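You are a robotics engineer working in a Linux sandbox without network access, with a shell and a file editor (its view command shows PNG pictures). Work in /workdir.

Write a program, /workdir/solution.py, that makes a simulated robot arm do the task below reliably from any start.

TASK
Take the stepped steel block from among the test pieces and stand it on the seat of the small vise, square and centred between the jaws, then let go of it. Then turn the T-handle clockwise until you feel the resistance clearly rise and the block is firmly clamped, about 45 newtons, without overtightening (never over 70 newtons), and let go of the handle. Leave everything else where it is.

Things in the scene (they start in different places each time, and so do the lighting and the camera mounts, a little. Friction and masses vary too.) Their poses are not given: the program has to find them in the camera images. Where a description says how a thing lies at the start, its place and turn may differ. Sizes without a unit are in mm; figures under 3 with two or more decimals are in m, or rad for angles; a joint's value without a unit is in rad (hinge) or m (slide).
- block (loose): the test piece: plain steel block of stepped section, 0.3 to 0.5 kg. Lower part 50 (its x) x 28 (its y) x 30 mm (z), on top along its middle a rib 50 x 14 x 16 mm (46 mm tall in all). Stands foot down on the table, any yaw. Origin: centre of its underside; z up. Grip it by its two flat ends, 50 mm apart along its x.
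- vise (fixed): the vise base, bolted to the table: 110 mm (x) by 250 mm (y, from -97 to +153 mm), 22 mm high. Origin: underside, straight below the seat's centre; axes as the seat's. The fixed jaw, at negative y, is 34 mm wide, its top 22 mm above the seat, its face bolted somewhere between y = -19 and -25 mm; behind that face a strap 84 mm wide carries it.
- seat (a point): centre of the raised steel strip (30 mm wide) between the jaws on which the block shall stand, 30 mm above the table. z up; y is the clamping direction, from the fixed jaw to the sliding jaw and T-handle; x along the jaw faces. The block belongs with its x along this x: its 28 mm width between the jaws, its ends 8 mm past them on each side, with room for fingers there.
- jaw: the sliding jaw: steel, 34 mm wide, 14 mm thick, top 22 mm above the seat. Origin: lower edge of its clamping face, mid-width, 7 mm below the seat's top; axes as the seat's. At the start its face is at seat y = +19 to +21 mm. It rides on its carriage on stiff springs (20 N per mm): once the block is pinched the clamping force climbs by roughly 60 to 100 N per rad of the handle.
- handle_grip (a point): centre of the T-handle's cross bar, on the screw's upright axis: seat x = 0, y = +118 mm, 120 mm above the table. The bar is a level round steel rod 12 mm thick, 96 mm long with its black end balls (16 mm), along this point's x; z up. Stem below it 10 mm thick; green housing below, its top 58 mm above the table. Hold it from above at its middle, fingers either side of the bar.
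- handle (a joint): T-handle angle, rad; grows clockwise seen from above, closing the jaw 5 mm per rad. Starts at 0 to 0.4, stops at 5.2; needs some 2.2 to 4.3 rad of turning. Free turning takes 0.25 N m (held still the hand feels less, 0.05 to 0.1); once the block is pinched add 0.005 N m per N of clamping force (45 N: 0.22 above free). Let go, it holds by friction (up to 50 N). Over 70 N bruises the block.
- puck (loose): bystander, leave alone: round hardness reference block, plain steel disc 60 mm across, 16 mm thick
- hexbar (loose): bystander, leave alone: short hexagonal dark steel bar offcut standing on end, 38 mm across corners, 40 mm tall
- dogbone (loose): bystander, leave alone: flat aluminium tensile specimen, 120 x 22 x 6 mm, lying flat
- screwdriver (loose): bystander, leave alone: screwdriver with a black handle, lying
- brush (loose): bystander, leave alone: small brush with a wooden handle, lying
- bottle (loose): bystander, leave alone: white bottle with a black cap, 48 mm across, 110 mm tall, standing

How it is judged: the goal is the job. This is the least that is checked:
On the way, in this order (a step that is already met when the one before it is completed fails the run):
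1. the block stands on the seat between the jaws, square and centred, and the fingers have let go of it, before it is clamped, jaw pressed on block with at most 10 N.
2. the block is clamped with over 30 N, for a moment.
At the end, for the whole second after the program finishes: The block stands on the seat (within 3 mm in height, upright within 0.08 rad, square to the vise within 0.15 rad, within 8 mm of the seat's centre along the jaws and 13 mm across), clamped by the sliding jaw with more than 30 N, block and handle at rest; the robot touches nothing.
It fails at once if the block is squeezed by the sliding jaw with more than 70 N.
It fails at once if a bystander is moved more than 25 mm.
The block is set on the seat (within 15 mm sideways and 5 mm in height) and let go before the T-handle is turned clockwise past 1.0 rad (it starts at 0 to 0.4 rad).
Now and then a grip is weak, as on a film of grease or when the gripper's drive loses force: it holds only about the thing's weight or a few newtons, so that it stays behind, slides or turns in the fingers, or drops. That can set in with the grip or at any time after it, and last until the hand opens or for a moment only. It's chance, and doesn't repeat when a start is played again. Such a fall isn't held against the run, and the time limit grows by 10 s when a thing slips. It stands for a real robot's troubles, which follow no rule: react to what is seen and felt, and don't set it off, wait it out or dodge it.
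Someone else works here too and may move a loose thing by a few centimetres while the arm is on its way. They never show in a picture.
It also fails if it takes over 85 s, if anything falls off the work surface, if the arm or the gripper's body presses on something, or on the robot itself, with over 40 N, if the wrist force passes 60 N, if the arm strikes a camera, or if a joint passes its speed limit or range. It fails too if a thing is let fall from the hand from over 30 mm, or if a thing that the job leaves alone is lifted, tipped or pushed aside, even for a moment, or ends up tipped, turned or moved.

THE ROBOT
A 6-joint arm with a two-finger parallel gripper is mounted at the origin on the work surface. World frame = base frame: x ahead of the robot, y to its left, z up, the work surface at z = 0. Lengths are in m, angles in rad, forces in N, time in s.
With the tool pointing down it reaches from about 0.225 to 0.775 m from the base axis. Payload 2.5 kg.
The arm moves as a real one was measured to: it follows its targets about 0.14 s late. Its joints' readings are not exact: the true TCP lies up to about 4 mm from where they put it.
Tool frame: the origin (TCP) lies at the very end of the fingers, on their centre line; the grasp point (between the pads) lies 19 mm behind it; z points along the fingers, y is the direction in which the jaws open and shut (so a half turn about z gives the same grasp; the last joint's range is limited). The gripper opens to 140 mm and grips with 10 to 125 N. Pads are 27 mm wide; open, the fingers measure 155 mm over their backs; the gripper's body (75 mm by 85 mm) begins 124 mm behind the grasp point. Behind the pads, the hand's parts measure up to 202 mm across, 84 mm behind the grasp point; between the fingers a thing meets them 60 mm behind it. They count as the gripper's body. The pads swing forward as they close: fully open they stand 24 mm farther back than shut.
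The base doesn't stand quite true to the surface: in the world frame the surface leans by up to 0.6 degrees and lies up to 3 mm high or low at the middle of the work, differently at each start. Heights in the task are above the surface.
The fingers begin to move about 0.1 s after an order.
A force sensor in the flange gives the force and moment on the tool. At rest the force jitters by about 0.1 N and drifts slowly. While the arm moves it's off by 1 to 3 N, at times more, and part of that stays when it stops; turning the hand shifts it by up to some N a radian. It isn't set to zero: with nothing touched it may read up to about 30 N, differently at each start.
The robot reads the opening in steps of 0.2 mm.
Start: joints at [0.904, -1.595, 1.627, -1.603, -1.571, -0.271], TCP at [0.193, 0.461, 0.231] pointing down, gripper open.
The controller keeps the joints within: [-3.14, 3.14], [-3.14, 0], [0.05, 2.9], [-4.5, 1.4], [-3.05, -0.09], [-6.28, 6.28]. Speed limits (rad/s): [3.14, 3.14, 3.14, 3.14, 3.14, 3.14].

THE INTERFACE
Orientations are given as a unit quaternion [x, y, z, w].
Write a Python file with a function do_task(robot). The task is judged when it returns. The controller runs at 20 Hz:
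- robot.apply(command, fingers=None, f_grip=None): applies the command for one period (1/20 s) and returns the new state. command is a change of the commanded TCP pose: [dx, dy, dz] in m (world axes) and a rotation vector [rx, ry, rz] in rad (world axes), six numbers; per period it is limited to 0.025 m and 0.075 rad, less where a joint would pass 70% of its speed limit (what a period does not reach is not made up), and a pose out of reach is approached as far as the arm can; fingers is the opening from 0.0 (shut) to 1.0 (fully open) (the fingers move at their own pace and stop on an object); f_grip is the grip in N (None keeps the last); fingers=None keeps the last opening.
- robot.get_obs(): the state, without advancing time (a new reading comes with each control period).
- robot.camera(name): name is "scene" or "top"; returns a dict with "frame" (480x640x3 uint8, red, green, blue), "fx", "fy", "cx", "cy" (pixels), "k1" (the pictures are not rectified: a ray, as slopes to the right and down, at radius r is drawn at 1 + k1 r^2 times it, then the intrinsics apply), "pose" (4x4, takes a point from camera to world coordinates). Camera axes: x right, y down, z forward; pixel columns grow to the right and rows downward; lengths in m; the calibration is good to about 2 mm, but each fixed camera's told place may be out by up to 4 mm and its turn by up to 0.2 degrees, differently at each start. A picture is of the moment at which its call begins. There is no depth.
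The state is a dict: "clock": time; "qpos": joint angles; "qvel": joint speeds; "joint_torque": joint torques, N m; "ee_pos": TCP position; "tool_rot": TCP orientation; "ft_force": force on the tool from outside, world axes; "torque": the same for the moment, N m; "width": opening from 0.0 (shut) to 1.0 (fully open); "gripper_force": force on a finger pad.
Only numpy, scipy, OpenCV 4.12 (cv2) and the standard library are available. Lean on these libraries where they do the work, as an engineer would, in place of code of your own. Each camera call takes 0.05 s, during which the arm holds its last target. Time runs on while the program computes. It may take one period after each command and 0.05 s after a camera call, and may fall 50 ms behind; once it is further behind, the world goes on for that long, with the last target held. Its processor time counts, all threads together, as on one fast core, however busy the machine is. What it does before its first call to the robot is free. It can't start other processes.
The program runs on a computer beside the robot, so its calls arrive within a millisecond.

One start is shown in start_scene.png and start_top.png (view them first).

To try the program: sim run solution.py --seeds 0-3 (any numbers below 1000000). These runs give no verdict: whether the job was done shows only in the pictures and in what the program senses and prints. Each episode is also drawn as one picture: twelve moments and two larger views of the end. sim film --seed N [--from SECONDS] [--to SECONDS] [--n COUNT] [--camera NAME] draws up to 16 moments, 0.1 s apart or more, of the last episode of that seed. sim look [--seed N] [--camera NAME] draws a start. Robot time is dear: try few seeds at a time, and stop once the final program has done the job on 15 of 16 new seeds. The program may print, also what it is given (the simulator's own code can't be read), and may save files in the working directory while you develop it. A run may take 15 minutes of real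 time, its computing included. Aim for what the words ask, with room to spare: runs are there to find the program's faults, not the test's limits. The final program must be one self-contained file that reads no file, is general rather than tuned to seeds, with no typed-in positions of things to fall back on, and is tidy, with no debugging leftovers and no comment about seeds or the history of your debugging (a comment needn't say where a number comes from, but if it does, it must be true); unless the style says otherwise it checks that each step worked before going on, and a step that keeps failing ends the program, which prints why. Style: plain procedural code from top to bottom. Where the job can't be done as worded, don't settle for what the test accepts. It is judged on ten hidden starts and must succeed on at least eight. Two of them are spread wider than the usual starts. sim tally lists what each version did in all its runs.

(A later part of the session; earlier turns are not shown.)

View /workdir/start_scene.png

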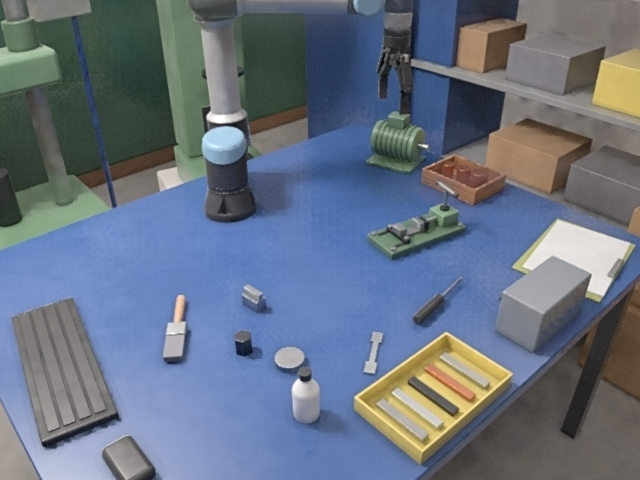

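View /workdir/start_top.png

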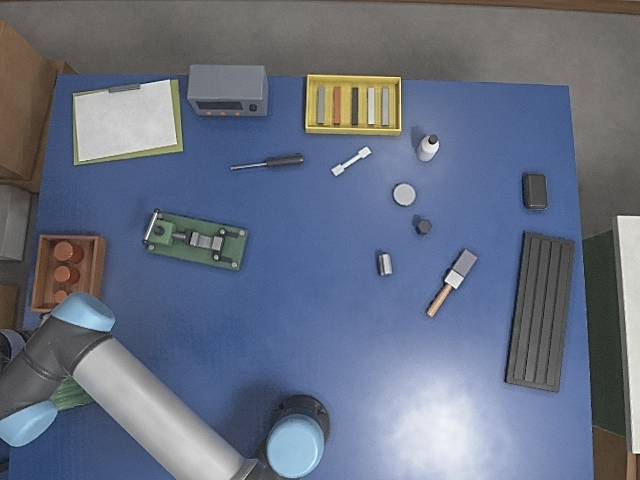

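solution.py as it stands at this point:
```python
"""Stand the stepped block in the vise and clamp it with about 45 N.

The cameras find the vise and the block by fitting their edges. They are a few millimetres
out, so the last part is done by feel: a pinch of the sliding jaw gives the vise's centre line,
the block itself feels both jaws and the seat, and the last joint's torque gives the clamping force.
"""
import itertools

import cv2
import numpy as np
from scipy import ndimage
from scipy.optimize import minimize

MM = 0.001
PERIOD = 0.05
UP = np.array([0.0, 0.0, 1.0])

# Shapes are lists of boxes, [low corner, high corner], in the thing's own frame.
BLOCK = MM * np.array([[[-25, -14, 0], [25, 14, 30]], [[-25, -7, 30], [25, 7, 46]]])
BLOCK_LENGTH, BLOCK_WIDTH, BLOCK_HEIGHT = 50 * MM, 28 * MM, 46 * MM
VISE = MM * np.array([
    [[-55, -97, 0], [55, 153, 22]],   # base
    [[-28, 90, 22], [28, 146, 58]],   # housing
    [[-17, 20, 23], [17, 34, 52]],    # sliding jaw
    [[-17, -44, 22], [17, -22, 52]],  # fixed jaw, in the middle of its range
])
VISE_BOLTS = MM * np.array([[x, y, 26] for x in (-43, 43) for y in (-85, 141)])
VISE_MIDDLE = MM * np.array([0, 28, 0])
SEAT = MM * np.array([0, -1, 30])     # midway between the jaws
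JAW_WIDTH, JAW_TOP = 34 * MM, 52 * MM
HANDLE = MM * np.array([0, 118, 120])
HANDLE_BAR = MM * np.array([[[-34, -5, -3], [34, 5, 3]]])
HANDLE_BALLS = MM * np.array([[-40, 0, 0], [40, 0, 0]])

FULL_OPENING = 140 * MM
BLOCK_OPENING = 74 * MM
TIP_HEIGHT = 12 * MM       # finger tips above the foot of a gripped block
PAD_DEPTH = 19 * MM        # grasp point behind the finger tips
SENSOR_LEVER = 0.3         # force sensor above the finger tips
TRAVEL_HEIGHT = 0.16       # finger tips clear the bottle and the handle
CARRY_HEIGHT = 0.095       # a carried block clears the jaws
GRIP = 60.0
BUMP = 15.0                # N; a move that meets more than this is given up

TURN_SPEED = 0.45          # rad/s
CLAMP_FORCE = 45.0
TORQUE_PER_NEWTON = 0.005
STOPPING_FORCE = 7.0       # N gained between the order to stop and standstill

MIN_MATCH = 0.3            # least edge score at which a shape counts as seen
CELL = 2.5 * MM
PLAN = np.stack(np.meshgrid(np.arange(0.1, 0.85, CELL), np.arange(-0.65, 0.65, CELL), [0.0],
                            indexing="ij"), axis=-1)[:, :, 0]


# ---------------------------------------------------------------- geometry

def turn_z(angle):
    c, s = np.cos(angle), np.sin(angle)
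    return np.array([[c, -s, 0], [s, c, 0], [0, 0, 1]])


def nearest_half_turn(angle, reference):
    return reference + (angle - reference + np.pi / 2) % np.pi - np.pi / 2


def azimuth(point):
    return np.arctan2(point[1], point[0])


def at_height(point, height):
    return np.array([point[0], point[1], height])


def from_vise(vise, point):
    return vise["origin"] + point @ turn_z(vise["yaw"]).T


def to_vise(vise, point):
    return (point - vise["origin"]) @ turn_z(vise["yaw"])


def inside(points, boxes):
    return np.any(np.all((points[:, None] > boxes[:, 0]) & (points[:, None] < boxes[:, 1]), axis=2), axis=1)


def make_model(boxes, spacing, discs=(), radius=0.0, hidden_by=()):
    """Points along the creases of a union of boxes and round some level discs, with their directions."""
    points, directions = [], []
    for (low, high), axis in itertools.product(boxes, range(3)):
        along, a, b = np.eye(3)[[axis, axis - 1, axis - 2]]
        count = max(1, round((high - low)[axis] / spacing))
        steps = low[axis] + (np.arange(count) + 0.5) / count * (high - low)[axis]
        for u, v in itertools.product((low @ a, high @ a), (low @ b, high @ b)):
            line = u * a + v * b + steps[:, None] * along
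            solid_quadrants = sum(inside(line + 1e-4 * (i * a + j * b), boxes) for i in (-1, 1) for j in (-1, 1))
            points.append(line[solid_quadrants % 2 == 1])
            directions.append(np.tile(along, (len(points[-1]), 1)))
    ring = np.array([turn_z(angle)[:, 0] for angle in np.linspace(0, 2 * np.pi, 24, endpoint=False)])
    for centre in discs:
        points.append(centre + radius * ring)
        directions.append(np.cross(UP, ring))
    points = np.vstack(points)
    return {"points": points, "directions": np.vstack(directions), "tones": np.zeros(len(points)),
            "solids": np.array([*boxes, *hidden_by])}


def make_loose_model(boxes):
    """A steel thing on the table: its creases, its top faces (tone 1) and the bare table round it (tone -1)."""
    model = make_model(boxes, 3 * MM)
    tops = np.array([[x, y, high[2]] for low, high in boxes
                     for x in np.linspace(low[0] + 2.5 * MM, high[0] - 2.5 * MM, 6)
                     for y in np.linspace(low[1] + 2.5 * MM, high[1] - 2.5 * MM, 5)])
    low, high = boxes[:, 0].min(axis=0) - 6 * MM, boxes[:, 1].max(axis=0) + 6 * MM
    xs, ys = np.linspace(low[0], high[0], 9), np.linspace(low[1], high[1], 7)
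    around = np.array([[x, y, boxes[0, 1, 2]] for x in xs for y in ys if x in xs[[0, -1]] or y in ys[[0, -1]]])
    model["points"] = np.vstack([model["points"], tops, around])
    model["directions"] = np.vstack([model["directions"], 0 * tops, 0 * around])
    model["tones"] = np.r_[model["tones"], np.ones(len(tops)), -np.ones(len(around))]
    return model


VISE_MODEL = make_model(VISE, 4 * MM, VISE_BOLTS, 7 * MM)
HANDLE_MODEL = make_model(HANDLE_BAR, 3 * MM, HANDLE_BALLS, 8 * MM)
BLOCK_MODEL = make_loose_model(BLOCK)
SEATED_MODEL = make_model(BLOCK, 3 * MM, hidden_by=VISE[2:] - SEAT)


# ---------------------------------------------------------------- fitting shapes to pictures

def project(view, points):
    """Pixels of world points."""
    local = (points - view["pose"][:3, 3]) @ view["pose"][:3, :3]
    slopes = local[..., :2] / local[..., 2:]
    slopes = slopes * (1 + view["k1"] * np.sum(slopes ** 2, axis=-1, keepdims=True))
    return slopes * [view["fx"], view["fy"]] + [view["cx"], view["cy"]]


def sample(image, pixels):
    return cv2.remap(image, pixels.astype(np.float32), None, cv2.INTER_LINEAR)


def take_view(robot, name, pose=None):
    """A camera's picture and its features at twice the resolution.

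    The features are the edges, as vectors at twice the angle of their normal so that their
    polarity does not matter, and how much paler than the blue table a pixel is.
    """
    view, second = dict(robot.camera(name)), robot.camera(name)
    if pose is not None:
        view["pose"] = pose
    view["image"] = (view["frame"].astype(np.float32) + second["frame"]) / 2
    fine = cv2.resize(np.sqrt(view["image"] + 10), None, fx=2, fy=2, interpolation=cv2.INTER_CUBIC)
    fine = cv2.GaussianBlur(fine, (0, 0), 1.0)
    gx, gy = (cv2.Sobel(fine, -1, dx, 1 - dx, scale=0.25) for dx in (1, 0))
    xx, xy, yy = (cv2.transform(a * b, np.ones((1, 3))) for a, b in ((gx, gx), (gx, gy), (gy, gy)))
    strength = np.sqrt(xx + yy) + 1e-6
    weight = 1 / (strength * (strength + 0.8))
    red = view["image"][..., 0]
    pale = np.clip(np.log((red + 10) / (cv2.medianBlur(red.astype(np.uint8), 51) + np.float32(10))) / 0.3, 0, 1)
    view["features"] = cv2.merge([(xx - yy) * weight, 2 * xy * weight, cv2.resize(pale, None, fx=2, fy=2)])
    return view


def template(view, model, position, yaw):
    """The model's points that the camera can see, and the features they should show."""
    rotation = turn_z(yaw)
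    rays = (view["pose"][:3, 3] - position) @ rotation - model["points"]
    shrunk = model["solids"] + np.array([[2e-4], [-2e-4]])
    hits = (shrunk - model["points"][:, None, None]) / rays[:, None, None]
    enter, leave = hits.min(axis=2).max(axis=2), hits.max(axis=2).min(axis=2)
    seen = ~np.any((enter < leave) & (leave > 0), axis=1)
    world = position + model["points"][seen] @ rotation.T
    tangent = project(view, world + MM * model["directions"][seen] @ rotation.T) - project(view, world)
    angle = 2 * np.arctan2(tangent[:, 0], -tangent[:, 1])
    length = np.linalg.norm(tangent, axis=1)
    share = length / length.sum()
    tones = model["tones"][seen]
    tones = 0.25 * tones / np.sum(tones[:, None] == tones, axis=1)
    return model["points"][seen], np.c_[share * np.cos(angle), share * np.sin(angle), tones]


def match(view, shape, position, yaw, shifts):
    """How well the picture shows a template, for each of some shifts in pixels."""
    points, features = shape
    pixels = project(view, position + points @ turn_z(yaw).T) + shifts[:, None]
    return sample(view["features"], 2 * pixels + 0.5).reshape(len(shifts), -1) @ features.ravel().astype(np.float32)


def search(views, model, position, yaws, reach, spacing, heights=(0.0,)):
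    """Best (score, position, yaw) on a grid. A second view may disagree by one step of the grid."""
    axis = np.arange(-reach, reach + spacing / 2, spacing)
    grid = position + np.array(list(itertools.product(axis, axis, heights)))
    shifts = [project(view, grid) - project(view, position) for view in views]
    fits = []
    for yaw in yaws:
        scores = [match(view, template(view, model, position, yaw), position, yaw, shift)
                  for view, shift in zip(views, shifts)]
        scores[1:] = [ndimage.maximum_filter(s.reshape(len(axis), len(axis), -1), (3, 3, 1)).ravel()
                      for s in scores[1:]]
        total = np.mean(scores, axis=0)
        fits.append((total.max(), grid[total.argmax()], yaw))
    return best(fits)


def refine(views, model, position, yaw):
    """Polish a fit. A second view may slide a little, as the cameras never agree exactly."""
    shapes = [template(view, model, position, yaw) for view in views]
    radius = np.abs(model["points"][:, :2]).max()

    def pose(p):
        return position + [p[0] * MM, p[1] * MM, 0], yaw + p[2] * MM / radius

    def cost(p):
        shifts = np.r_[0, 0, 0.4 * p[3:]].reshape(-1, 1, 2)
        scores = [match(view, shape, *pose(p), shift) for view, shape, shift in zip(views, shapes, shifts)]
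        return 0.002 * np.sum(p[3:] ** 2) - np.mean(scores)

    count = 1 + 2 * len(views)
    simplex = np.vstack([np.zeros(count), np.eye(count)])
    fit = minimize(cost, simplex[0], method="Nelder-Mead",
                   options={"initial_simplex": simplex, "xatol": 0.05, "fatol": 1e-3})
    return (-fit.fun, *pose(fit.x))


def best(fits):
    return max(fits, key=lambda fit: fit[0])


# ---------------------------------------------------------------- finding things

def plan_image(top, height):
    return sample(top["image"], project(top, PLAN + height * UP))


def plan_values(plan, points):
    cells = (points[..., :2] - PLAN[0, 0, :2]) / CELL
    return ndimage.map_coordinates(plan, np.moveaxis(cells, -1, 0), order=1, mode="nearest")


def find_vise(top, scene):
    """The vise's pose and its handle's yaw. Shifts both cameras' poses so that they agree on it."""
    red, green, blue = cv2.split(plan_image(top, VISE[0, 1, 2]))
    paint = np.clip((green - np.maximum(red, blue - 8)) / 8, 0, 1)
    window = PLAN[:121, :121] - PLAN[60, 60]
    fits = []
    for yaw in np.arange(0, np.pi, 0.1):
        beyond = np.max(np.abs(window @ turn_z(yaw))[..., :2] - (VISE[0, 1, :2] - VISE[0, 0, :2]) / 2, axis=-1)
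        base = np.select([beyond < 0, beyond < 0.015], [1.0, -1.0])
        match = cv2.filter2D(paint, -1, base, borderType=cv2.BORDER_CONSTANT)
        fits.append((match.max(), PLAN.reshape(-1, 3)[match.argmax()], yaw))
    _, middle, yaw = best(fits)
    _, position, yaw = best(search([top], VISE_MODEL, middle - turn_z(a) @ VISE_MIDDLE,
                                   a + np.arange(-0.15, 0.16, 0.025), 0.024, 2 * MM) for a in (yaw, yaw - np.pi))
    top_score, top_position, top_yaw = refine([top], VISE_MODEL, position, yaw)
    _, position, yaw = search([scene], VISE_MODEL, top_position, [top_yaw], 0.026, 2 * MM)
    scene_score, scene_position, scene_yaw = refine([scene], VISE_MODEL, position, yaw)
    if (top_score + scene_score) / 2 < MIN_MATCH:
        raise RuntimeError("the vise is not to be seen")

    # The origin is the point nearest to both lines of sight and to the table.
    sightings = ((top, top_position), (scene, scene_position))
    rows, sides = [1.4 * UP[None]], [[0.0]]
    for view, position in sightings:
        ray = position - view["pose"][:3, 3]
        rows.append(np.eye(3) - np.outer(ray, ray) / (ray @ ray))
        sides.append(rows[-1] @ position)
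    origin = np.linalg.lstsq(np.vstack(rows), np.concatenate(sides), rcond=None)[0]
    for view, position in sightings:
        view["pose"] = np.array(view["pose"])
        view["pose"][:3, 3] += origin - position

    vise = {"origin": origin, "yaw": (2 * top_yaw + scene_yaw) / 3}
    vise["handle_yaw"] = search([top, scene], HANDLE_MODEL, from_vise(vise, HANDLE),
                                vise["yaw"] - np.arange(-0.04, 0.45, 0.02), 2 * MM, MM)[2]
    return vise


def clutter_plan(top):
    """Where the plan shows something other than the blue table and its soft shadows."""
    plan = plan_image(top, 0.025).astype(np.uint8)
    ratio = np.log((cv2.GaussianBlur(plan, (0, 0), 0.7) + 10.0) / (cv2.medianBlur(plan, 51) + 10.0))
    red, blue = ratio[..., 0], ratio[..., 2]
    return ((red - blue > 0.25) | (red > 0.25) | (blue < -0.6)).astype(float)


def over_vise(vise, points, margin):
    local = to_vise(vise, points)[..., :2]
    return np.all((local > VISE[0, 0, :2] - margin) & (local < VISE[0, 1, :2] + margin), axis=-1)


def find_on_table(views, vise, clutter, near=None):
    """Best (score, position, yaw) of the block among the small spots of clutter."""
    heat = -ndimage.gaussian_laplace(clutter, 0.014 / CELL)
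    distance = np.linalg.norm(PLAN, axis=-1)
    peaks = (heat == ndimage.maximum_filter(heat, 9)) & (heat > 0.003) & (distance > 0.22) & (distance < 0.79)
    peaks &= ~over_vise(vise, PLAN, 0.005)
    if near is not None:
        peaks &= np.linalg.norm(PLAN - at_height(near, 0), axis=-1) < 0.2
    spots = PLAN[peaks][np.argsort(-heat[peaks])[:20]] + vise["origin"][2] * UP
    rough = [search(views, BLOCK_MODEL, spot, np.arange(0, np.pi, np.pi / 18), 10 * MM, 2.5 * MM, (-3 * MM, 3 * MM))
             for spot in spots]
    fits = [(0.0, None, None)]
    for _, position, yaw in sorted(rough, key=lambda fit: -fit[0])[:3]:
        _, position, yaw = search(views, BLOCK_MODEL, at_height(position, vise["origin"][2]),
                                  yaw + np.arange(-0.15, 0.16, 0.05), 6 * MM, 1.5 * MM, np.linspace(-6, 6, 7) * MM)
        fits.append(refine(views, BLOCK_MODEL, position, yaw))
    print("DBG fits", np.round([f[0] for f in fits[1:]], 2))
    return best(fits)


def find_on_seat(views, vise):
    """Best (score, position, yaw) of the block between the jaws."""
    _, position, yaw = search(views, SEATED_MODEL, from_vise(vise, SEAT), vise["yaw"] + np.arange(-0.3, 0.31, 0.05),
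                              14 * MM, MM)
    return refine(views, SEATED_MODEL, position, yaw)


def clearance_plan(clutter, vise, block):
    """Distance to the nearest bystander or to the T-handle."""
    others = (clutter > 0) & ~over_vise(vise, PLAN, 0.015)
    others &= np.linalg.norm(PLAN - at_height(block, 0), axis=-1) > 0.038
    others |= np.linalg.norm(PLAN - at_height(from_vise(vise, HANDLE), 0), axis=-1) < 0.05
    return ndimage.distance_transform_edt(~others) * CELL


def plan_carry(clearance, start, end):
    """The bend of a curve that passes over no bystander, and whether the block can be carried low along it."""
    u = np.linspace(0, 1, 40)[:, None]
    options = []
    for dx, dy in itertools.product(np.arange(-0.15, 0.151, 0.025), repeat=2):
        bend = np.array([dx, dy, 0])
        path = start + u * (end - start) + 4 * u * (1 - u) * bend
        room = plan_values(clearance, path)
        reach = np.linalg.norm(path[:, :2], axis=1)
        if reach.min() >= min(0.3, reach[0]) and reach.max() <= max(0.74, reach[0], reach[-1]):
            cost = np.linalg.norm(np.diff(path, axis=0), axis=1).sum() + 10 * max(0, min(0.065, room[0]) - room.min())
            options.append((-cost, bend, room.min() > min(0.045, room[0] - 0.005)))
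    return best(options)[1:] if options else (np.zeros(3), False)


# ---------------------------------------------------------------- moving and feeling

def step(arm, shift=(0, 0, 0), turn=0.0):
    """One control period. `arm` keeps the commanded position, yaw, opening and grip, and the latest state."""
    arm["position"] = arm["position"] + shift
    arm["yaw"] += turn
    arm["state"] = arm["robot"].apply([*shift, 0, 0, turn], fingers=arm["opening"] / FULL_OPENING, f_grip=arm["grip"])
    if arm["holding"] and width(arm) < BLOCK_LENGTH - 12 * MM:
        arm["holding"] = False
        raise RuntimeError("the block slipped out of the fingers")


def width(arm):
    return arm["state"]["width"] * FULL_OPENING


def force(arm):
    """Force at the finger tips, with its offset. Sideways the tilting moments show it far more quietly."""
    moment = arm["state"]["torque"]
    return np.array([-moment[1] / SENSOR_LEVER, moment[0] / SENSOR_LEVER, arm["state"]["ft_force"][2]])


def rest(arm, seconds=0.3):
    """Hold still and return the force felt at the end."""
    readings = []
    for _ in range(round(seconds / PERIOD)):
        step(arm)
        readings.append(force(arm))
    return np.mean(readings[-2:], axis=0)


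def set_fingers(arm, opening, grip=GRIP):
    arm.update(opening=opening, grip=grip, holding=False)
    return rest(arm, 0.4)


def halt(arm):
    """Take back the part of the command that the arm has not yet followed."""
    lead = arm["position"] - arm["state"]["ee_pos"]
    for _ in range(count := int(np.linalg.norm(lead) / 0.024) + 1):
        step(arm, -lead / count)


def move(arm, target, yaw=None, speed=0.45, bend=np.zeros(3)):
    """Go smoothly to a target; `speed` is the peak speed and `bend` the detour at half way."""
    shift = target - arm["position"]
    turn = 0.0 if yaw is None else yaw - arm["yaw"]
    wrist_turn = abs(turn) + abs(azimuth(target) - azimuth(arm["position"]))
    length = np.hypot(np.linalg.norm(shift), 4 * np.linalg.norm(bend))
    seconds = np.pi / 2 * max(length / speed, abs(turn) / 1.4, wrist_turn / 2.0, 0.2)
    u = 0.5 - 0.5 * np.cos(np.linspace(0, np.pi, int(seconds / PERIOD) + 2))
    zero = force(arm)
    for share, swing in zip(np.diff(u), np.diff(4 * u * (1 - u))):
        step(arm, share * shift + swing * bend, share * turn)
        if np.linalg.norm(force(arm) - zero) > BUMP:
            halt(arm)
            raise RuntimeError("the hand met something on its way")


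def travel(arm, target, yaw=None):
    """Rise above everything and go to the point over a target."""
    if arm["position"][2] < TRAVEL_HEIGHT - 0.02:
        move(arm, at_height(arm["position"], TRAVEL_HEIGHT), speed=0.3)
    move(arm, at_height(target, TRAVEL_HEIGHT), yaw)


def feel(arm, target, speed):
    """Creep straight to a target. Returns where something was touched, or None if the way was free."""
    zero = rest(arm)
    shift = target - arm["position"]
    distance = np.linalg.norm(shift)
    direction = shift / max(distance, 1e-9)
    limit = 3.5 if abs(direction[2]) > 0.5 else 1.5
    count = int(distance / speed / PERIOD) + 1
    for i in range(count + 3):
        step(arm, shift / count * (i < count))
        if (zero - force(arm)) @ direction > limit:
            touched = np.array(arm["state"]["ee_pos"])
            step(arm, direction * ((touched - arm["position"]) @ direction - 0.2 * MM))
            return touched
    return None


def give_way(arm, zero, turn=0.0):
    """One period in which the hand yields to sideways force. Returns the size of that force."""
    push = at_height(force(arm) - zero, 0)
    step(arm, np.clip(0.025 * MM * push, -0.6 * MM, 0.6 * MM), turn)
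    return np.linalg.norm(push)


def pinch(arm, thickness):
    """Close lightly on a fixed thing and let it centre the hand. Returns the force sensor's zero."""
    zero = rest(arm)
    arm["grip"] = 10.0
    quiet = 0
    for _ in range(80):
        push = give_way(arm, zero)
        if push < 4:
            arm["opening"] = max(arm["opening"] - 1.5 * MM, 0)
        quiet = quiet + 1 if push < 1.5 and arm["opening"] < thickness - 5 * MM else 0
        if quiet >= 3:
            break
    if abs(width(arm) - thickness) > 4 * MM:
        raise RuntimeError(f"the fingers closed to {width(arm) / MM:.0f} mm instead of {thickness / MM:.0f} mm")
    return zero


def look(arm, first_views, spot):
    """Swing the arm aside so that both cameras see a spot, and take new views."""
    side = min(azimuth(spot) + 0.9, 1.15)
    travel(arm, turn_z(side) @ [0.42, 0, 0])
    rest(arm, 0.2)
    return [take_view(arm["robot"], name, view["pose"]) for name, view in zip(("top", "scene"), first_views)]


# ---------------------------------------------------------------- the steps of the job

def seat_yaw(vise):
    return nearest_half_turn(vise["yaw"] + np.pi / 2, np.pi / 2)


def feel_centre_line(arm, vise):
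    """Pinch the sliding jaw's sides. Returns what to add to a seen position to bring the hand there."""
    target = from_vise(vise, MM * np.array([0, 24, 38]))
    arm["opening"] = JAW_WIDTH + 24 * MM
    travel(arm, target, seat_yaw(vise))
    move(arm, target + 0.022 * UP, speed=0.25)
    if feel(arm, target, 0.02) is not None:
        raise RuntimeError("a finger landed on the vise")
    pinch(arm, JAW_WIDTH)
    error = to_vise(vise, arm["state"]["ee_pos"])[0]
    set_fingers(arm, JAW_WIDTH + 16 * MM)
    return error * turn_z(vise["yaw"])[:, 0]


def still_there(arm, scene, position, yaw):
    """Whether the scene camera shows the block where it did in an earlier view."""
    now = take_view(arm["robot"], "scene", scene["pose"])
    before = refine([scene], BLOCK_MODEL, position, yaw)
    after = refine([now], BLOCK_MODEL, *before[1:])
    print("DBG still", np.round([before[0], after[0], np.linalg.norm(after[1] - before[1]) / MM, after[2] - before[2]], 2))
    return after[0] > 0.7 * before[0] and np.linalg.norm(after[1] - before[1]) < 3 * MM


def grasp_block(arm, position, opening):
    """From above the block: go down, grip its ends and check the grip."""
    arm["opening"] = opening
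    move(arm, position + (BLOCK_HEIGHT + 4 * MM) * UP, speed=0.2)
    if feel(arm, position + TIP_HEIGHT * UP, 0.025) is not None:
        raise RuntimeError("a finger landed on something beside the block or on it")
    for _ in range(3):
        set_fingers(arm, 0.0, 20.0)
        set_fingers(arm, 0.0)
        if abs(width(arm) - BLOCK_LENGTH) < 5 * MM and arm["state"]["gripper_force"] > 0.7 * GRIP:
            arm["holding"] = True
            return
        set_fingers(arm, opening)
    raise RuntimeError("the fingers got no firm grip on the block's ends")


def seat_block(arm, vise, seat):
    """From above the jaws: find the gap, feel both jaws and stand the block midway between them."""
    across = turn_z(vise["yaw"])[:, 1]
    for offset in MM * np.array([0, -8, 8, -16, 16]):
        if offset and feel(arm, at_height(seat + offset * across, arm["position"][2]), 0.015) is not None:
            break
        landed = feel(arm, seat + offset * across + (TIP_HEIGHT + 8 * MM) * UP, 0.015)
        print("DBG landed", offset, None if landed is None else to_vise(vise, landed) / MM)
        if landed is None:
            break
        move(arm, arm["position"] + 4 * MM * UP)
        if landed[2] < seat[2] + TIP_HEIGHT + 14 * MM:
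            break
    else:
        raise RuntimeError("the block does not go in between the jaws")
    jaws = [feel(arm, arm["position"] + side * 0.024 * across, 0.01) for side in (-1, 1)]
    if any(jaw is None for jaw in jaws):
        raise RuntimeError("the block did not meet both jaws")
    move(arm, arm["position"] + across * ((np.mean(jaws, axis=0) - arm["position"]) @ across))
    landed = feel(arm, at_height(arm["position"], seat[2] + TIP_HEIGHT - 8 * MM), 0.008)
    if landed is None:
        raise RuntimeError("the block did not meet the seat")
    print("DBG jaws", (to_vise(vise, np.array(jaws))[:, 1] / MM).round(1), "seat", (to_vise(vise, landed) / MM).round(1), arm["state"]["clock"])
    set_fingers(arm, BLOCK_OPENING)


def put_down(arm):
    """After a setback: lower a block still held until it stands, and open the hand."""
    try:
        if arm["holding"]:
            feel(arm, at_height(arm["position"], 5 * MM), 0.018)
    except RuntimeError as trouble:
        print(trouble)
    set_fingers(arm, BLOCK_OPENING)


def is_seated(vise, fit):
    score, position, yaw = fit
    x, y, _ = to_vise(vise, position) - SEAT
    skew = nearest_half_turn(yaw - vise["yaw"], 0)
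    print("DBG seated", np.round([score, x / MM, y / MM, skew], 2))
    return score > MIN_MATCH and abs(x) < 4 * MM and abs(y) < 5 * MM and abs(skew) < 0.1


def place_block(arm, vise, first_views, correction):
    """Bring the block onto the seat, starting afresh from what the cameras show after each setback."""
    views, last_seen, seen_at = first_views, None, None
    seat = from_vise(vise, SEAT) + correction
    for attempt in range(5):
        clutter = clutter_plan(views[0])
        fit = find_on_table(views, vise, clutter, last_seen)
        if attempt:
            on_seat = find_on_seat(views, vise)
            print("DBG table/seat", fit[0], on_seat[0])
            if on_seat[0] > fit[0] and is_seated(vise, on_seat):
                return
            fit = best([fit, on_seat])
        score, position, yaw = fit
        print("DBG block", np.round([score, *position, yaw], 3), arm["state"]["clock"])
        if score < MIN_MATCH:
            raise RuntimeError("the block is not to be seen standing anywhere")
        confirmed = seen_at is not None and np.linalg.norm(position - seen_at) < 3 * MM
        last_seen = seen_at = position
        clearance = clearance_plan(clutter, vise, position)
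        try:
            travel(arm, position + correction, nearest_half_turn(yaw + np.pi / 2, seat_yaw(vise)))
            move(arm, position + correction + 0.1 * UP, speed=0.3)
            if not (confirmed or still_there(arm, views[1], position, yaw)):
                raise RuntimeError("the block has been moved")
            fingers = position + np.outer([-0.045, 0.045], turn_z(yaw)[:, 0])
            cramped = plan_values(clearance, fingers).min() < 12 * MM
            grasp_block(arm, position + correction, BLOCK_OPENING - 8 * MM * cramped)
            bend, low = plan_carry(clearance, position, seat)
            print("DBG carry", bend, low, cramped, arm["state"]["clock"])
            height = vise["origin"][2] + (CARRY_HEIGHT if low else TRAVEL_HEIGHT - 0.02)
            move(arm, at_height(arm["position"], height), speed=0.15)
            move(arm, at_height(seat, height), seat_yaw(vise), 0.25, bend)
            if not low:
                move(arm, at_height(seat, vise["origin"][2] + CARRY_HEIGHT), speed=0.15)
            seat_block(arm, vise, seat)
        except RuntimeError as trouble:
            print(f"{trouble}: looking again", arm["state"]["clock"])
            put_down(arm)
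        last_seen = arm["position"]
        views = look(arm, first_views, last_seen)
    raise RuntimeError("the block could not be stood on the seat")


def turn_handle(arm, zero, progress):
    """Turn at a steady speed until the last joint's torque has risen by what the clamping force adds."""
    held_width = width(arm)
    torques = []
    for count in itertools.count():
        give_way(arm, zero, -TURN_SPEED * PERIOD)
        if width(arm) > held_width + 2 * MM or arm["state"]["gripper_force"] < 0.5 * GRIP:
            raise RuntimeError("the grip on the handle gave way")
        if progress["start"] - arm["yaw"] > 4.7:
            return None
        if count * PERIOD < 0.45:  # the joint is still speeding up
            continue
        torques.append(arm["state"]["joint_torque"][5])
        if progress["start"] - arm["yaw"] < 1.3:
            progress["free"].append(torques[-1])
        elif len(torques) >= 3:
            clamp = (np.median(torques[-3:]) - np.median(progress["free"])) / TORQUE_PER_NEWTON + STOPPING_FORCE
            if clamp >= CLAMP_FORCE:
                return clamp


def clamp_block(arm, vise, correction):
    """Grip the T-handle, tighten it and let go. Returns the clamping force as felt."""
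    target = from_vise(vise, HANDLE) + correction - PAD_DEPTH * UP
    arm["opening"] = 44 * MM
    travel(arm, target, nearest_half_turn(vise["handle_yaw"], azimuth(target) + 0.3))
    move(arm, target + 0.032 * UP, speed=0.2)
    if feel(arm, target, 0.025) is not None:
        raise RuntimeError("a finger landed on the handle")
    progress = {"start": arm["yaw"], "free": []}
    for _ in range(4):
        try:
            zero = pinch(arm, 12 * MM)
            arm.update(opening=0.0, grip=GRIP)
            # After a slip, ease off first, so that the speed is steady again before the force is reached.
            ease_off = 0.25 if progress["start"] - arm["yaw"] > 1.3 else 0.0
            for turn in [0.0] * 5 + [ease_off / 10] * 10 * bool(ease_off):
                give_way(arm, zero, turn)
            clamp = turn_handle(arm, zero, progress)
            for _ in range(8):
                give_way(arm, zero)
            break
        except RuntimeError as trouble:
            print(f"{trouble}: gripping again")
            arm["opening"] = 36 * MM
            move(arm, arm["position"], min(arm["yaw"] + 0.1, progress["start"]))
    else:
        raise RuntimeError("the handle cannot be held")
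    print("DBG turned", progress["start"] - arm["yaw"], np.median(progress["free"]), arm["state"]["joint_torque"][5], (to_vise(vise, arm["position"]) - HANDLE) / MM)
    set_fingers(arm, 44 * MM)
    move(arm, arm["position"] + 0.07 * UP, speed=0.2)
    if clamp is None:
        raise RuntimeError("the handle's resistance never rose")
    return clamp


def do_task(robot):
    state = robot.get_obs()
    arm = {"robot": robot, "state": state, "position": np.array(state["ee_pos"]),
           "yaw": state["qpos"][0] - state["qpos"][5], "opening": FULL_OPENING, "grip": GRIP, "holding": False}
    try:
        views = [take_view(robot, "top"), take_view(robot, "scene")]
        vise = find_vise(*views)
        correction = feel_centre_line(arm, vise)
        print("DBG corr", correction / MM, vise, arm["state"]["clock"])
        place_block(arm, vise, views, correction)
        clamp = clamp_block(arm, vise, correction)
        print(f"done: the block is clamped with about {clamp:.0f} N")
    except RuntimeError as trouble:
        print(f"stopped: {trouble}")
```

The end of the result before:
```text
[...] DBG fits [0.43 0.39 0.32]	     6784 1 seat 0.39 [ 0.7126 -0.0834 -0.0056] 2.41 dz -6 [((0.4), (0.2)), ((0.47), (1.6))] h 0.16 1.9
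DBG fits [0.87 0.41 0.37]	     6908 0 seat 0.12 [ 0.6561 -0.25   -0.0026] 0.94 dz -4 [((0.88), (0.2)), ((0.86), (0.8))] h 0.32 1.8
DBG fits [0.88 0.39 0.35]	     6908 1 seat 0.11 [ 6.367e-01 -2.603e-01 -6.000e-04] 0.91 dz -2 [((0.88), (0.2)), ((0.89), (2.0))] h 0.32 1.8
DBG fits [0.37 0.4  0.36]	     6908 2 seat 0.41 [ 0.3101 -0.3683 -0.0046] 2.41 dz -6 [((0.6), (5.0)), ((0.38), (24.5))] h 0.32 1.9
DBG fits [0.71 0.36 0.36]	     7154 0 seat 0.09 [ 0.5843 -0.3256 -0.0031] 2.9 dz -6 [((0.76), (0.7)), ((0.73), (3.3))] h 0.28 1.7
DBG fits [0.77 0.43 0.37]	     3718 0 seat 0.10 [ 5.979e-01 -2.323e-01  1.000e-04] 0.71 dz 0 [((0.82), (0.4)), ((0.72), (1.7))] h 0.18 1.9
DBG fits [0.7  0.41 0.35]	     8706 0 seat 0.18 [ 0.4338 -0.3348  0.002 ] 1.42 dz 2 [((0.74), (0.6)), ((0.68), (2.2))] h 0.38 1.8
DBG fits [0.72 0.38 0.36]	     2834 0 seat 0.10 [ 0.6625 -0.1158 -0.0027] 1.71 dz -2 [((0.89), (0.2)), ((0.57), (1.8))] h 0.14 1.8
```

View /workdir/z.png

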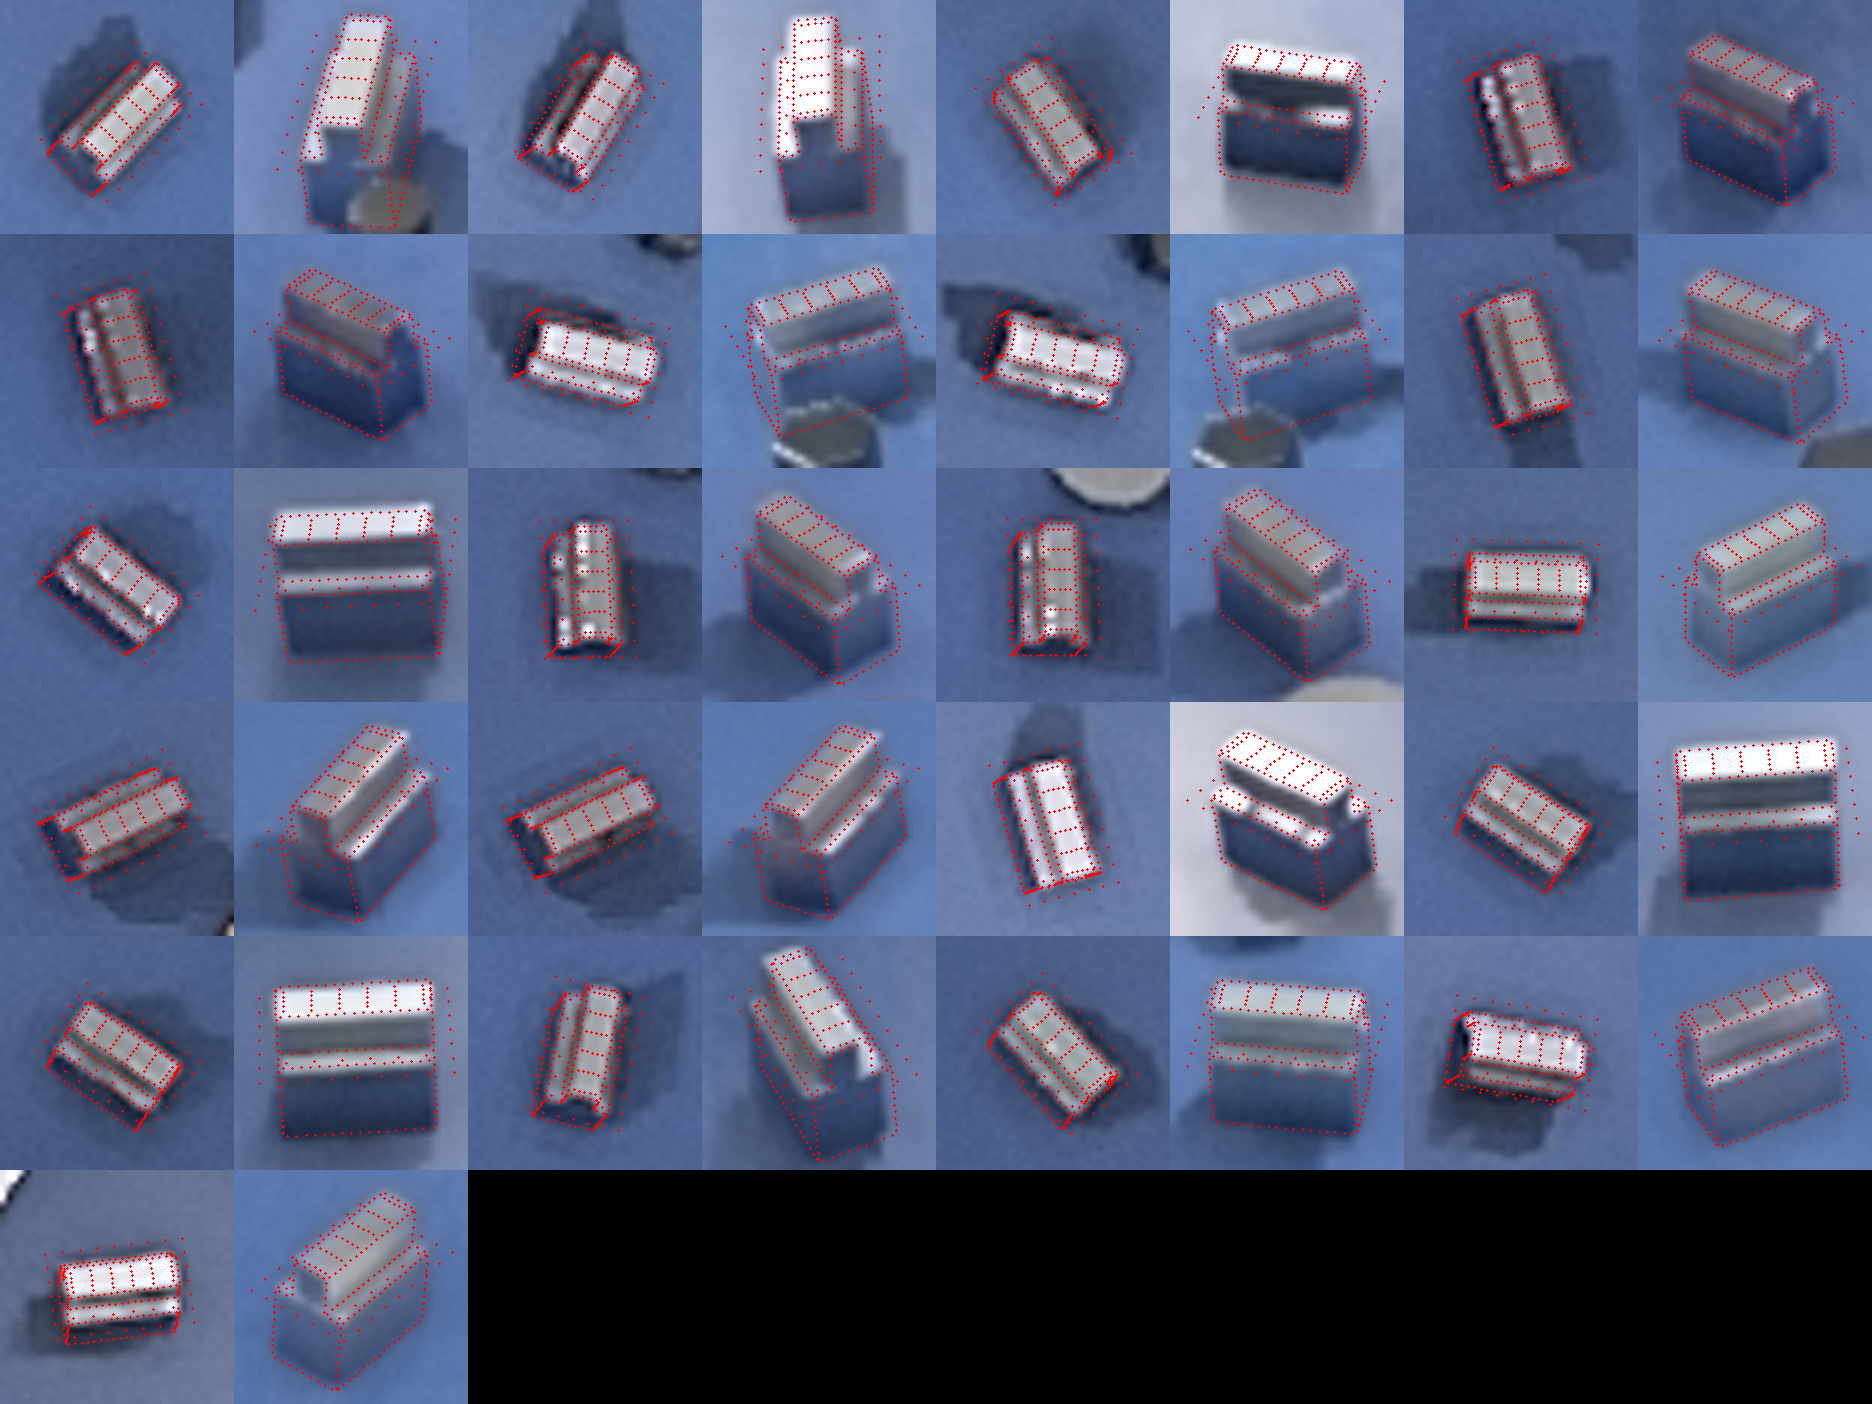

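```bash
cd /workdir; python3 - <<'E'
s=open('solution.py').read()
s=s.replace("MIN_MATCH = 0.3            # least edge score at which a shape counts as seen","""EDGE_MATCH = 0.26          # least score at which a model of edges alone counts as seen
LOOSE_MATCH = 0.51         # the same for a model with tones""")
s=s.replace("/ 2 < MIN_MATCH","/ 2 < EDGE_MATCH").replace("score > MIN_MATCH and","score > EDGE_MATCH and")
s=s.replace("""            if on_seat[0] > fit[0] and is_seated(vise, on_seat):
                return
            fit = best([fit, on_seat])
""","""            if is_seated(vise, on_seat):
                return
            if on_seat[0] > EDGE_MATCH: fit = (1, *on_seat[1:])
""").replace("if score < MIN_MATCH","if score < LOOSE_MATCH")
open('solution.py','w').write(s)
E
cat > fault.py <<'E'

_apply = _Log.apply
_F = {'n': 0, 'seat': None}
_fv = find_vise
def find_vise(*a):
    v = _fv(*a); _F['seat'] = from_vise(v, SEAT); return v
def _faulty(s, c, fingers=None, f_grip=None):
    o = s.r.get_obs()
    if 'd' not in _F: _F['d'] = PLANS[int(abs(o['ft_force'][0]) * 1000) if not s.rows else _F['key']]
    held = abs(o['width'] * 140 - 48) < 3 and o['gripper_force'] > 40
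    if _F['n'] == 0 and held and o['ee_pos'][2] > .06 and np.linalg.norm((o['ee_pos'] - _F['seat'])[:2]) < _F['d']:
        _F['n'] = 1; print('FAULT at', o['clock'], o['ee_pos'].round(3))
    if 0 < _F['n'] < 6: _F['n'] += 1; fingers = 51 / 140
    return _apply(s, c, fingers, f_grip)
_Log.apply = _faulty
_dt = do_task
def do_task(robot):
    _F['d'] = PLANS[int(abs(robot.get_obs()['ft_force'][0]) * 1000)]
    _dt(robot)
def clamp_block(*a): return 0
PLANS = {2875: .3, 6784: .22, 3782: .16, 4683: .11, 10506: .08, 5920: .05, 16125: .025, 1868: .008}
E
cat solution.py shim.py fault.py > dev.py; mkdir -p logs0; cp logs/* logs0/; for s in 4-7 10-12 1; do sim run dev.py --seeds $s | grep -v "DBG corr\|DBG fits\|DBG still"; done
```

```text
seed 4: ran (26.22 s, 4.62 s of it while the program computed)
  peaks (forces smoothed over 0.04 s; joint_speed as a share of its limit): {'wrist_N': 15.63, 'joint_speed': 0.28}
  printed:
    logs/16125.pkl
    DBG block [ 7.100e-01  4.820e-01 -3.680e-01 -1.000e-03  2.583e+00] 9.925
    DBG carry [-2.77555756e-17 -2.50000000e-02  0.00000000e+00] True False 17.0
    FAULT at 20.95 [0.561 0.12  0.096]
    the block slipped out of the fingers: looking again 21.4
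    DBG table/seat 0.35935622429234376 0.4085894219963202
    DBG seated [ 0.41  2.78 -3.13 -0.01]
    done: the block is clamped with about 0 N
seed 5: ran (24.57 s, 5.67 s of it while the program computed)
  peaks (forces smoothed over 0.04 s; joint_speed as a share of its limit): {'wrist_N': 16.58, 'joint_speed': 0.42}
  printed:
    logs/2875.pkl
    DBG block [ 0.703  0.39  -0.238 -0.006  0.254] 10.2917
    DBG carry [-2.77555756e-17 -2.77555756e-17  0.00000000e+00] True False 17.2667
    FAULT at 19.5667 [ 0.448 -0.077  0.095]
    the block slipped out of the fingers: looking again 20.0167
    DBG table/seat 0.4526475824269242 0.08659262523503682
    DBG seated [0.09 6.33 8.27 0.35]
    DBG block [ 0.453  0.462  0.006 -0.006  0.134] 22.4167
    stopped: the block is not to be seen standing anywhere
seed 6: ran (25.35 s, 5.1 s of it while the program computed)
  peaks (forces smoothed over 0.04 s; joint_speed as a share of its limit): {'wrist_N': 15.02, 'joint_speed': 0.4}
  printed:
    logs/6784.pkl
    DBG block [ 0.829  0.412 -0.326  0.     0.263] 9.7917
    DBG carry [-0.125 -0.05   0.   ] True False 16.9833
    FAULT at 20.7833 [ 0.388 -0.071  0.095]
    the block slipped out of the fingers: looking again 21.2333
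    DBG table/seat 0.46950380526793317 0.07823880936067748
    DBG seated [ 0.08  9.02 -6.22  0.17]
    DBG block [ 4.700e-01  4.850e-01 -3.600e-02  2.000e-03  3.014e+00] 23.5333
    stopped: the block is not to be seen standing anywhere
seed 7: ran (25.82 s, 6.47 s of it while the program computed)
  peaks (forces smoothed over 0.04 s; joint_speed as a share of its limit): {'wrist_N': 10.5, 'joint_speed': 0.45}
  printed:
    logs/3782.pkl
    DBG block [ 0.7    0.398 -0.288 -0.003  0.282] 11.2417
    DBG carry [-2.77555756e-17 -2.77555756e-17  0.00000000e+00] True False 18.0
    FAULT at 20.55 [ 0.515 -0.068  0.095]
    the block slipped out of the fingers: looking again 21.0
    DBG table/seat 0.4199251157499153 0.06662868491250586
    DBG seated [0.07 5.88 2.22 0.26]
    DBG block [ 4.200e-01  5.030e-01 -6.700e-02  1.000e-03  1.976e+00] 23.55
    stopped: the block is not to be seen standing anywhere
seed 4 drawn, picture: /workdir/pics/film_35_4.png
seed 5 drawn, picture: /workdir/pics/film_35_5.png
seed 6 drawn, picture: /workdir/pics/film_35_6.png
seed 7 drawn, picture: /workdir/pics/film_35_7.png
4 run
seed 10: ran (24.95 s, 2.85 s of it while the program computed)
  peaks (forces smoothed over 0.04 s; joint_speed as a share of its limit): {'wrist_N': 14.46, 'joint_speed': 0.44}
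  printed:
    logs/4683.pkl
    DBG block [ 0.842  0.512 -0.378 -0.006  0.891] 7.7667
    DBG carry [-0.075 -0.15   0.   ] True False 14.5917
    FAULT at 19.7917 [ 0.523 -0.01   0.095]
    the block slipped out of the fingers: looking again 20.2417
    DBG table/seat 0.2800184157433073 0.16477091251376
    DBG seated [ 0.16 10.6  -7.51  0.14]
    DBG block [ 0.28   0.693 -0.061 -0.006  2.414] 22.7417
    stopped: the block is not to be seen standing anywhere
seed 11: ran (22.67 s, 2.88 s of it while the program computed)
  peaks (forces smoothed over 0.04 s; joint_speed as a share of its limit): {'wrist_N': 16.34, 'joint_speed': 0.33}
  printed:
    logs/10506.pkl
    DBG block [ 7.170e-01  5.470e-01 -3.400e-01  1.000e-03  2.352e+00] 8.175
    DBG carry [ 0.025 -0.05   0.   ] True False 14.7917
    FAULT at 17.8417 [ 0.502 -0.056  0.094]
    the block slipped out of the fingers: looking again 18.2917
    DBG table/seat 0.4117265246614078 0.07492380214089846
    DBG seated [0.07 5.4  9.15 0.23]
    DBG block [ 0.412  0.59  -0.051 -0.005 -0.059] 20.6417
    stopped: the block is not to be seen standing anywhere
seed 12: ran (47.5 s, 4.0 s of it while the program computed)
  peaks (forces smoothed over 0.04 s; joint_speed as a share of its limit): {'wrist_N': 27.3, 'joint_speed': 0.34}
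  printed:
    logs/5920.pkl
    DBG block [ 0.754  0.502 -0.091  0.     1.546] 7.7917
    DBG carry [-2.77555756e-17 -2.77555756e-17  0.00000000e+00] True False 14.6417
    the hand met something on its way: looking again 14.9417
    DBG table/seat 0.7531971700841681 0.10612232187208681
    DBG seated [ 0.11  7.83 -2.24  0.07]
    DBG block [ 0.753  0.502 -0.088  0.     1.544] 18.4917
    DBG carry [-2.77555756e-17 -2.77555756e-17  0.00000000e+00] True False 24.55
    FAULT at 27.0 [0.434 0.165 0.093]
    the block slipped out of the fingers: looking again 27.45
    DBG table/seat 0.26291230590162384 0.32541181874445707
    DBG seated [ 0.33  7.41 -2.8  -0.02]
    DBG block [ 1.     0.432  0.202  0.028 -0.285] 29.5
    DBG carry [-2.77555756e-17 -2.77555756e-17  0.00000000e+00] True False 34.65
    DBG landed 0.0 None
    DBG jaws [-3.8  8.9] seat [-2.9  2.4 42.4] 43.3
    DBG table/seat 0.2021580700646184 0.41311676852501206
    DBG seated [ 0.41 -0.65 -4.47  0.03]
    done: the block is clamped with about 0 N
seed 10 drawn, picture: /workdir/pics/film_38_10.png
seed 11 drawn, picture: /workdir/pics/film_38_11.png
seed 12 drawn, picture: /workdir/pics/film_38_12.png
3 run
seed 1: ran (20.62 s, 2.42 s of it while the program computed)
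  peaks (forces smoothed over 0.04 s; joint_speed as a share of its limit): {'wrist_N': 9.79, 'joint_speed': 0.51}
  printed:
    logs/1868.pkl
    DBG block [ 0.682  0.477 -0.079 -0.003  0.572] 7.025
    DBG carry [-2.77555756e-17 -2.77555756e-17  0.00000000e+00] True False 13.1833
    FAULT at 15.5333 [0.535 0.134 0.093]
    the block slipped out of the fingers: looking again 15.9833
    DBG table/seat 0.4191269354247235 0.18795236381713964
    DBG seated [ 0.19  4.61 -8.17  0.  ]
    DBG block [ 0.419  0.676  0.15  -0.007  1.618] 18.5333
    stopped: the block is not to be seen standing anywhere
seed 1 drawn, picture: /workdir/pics/film_39_1.png
1 run
```

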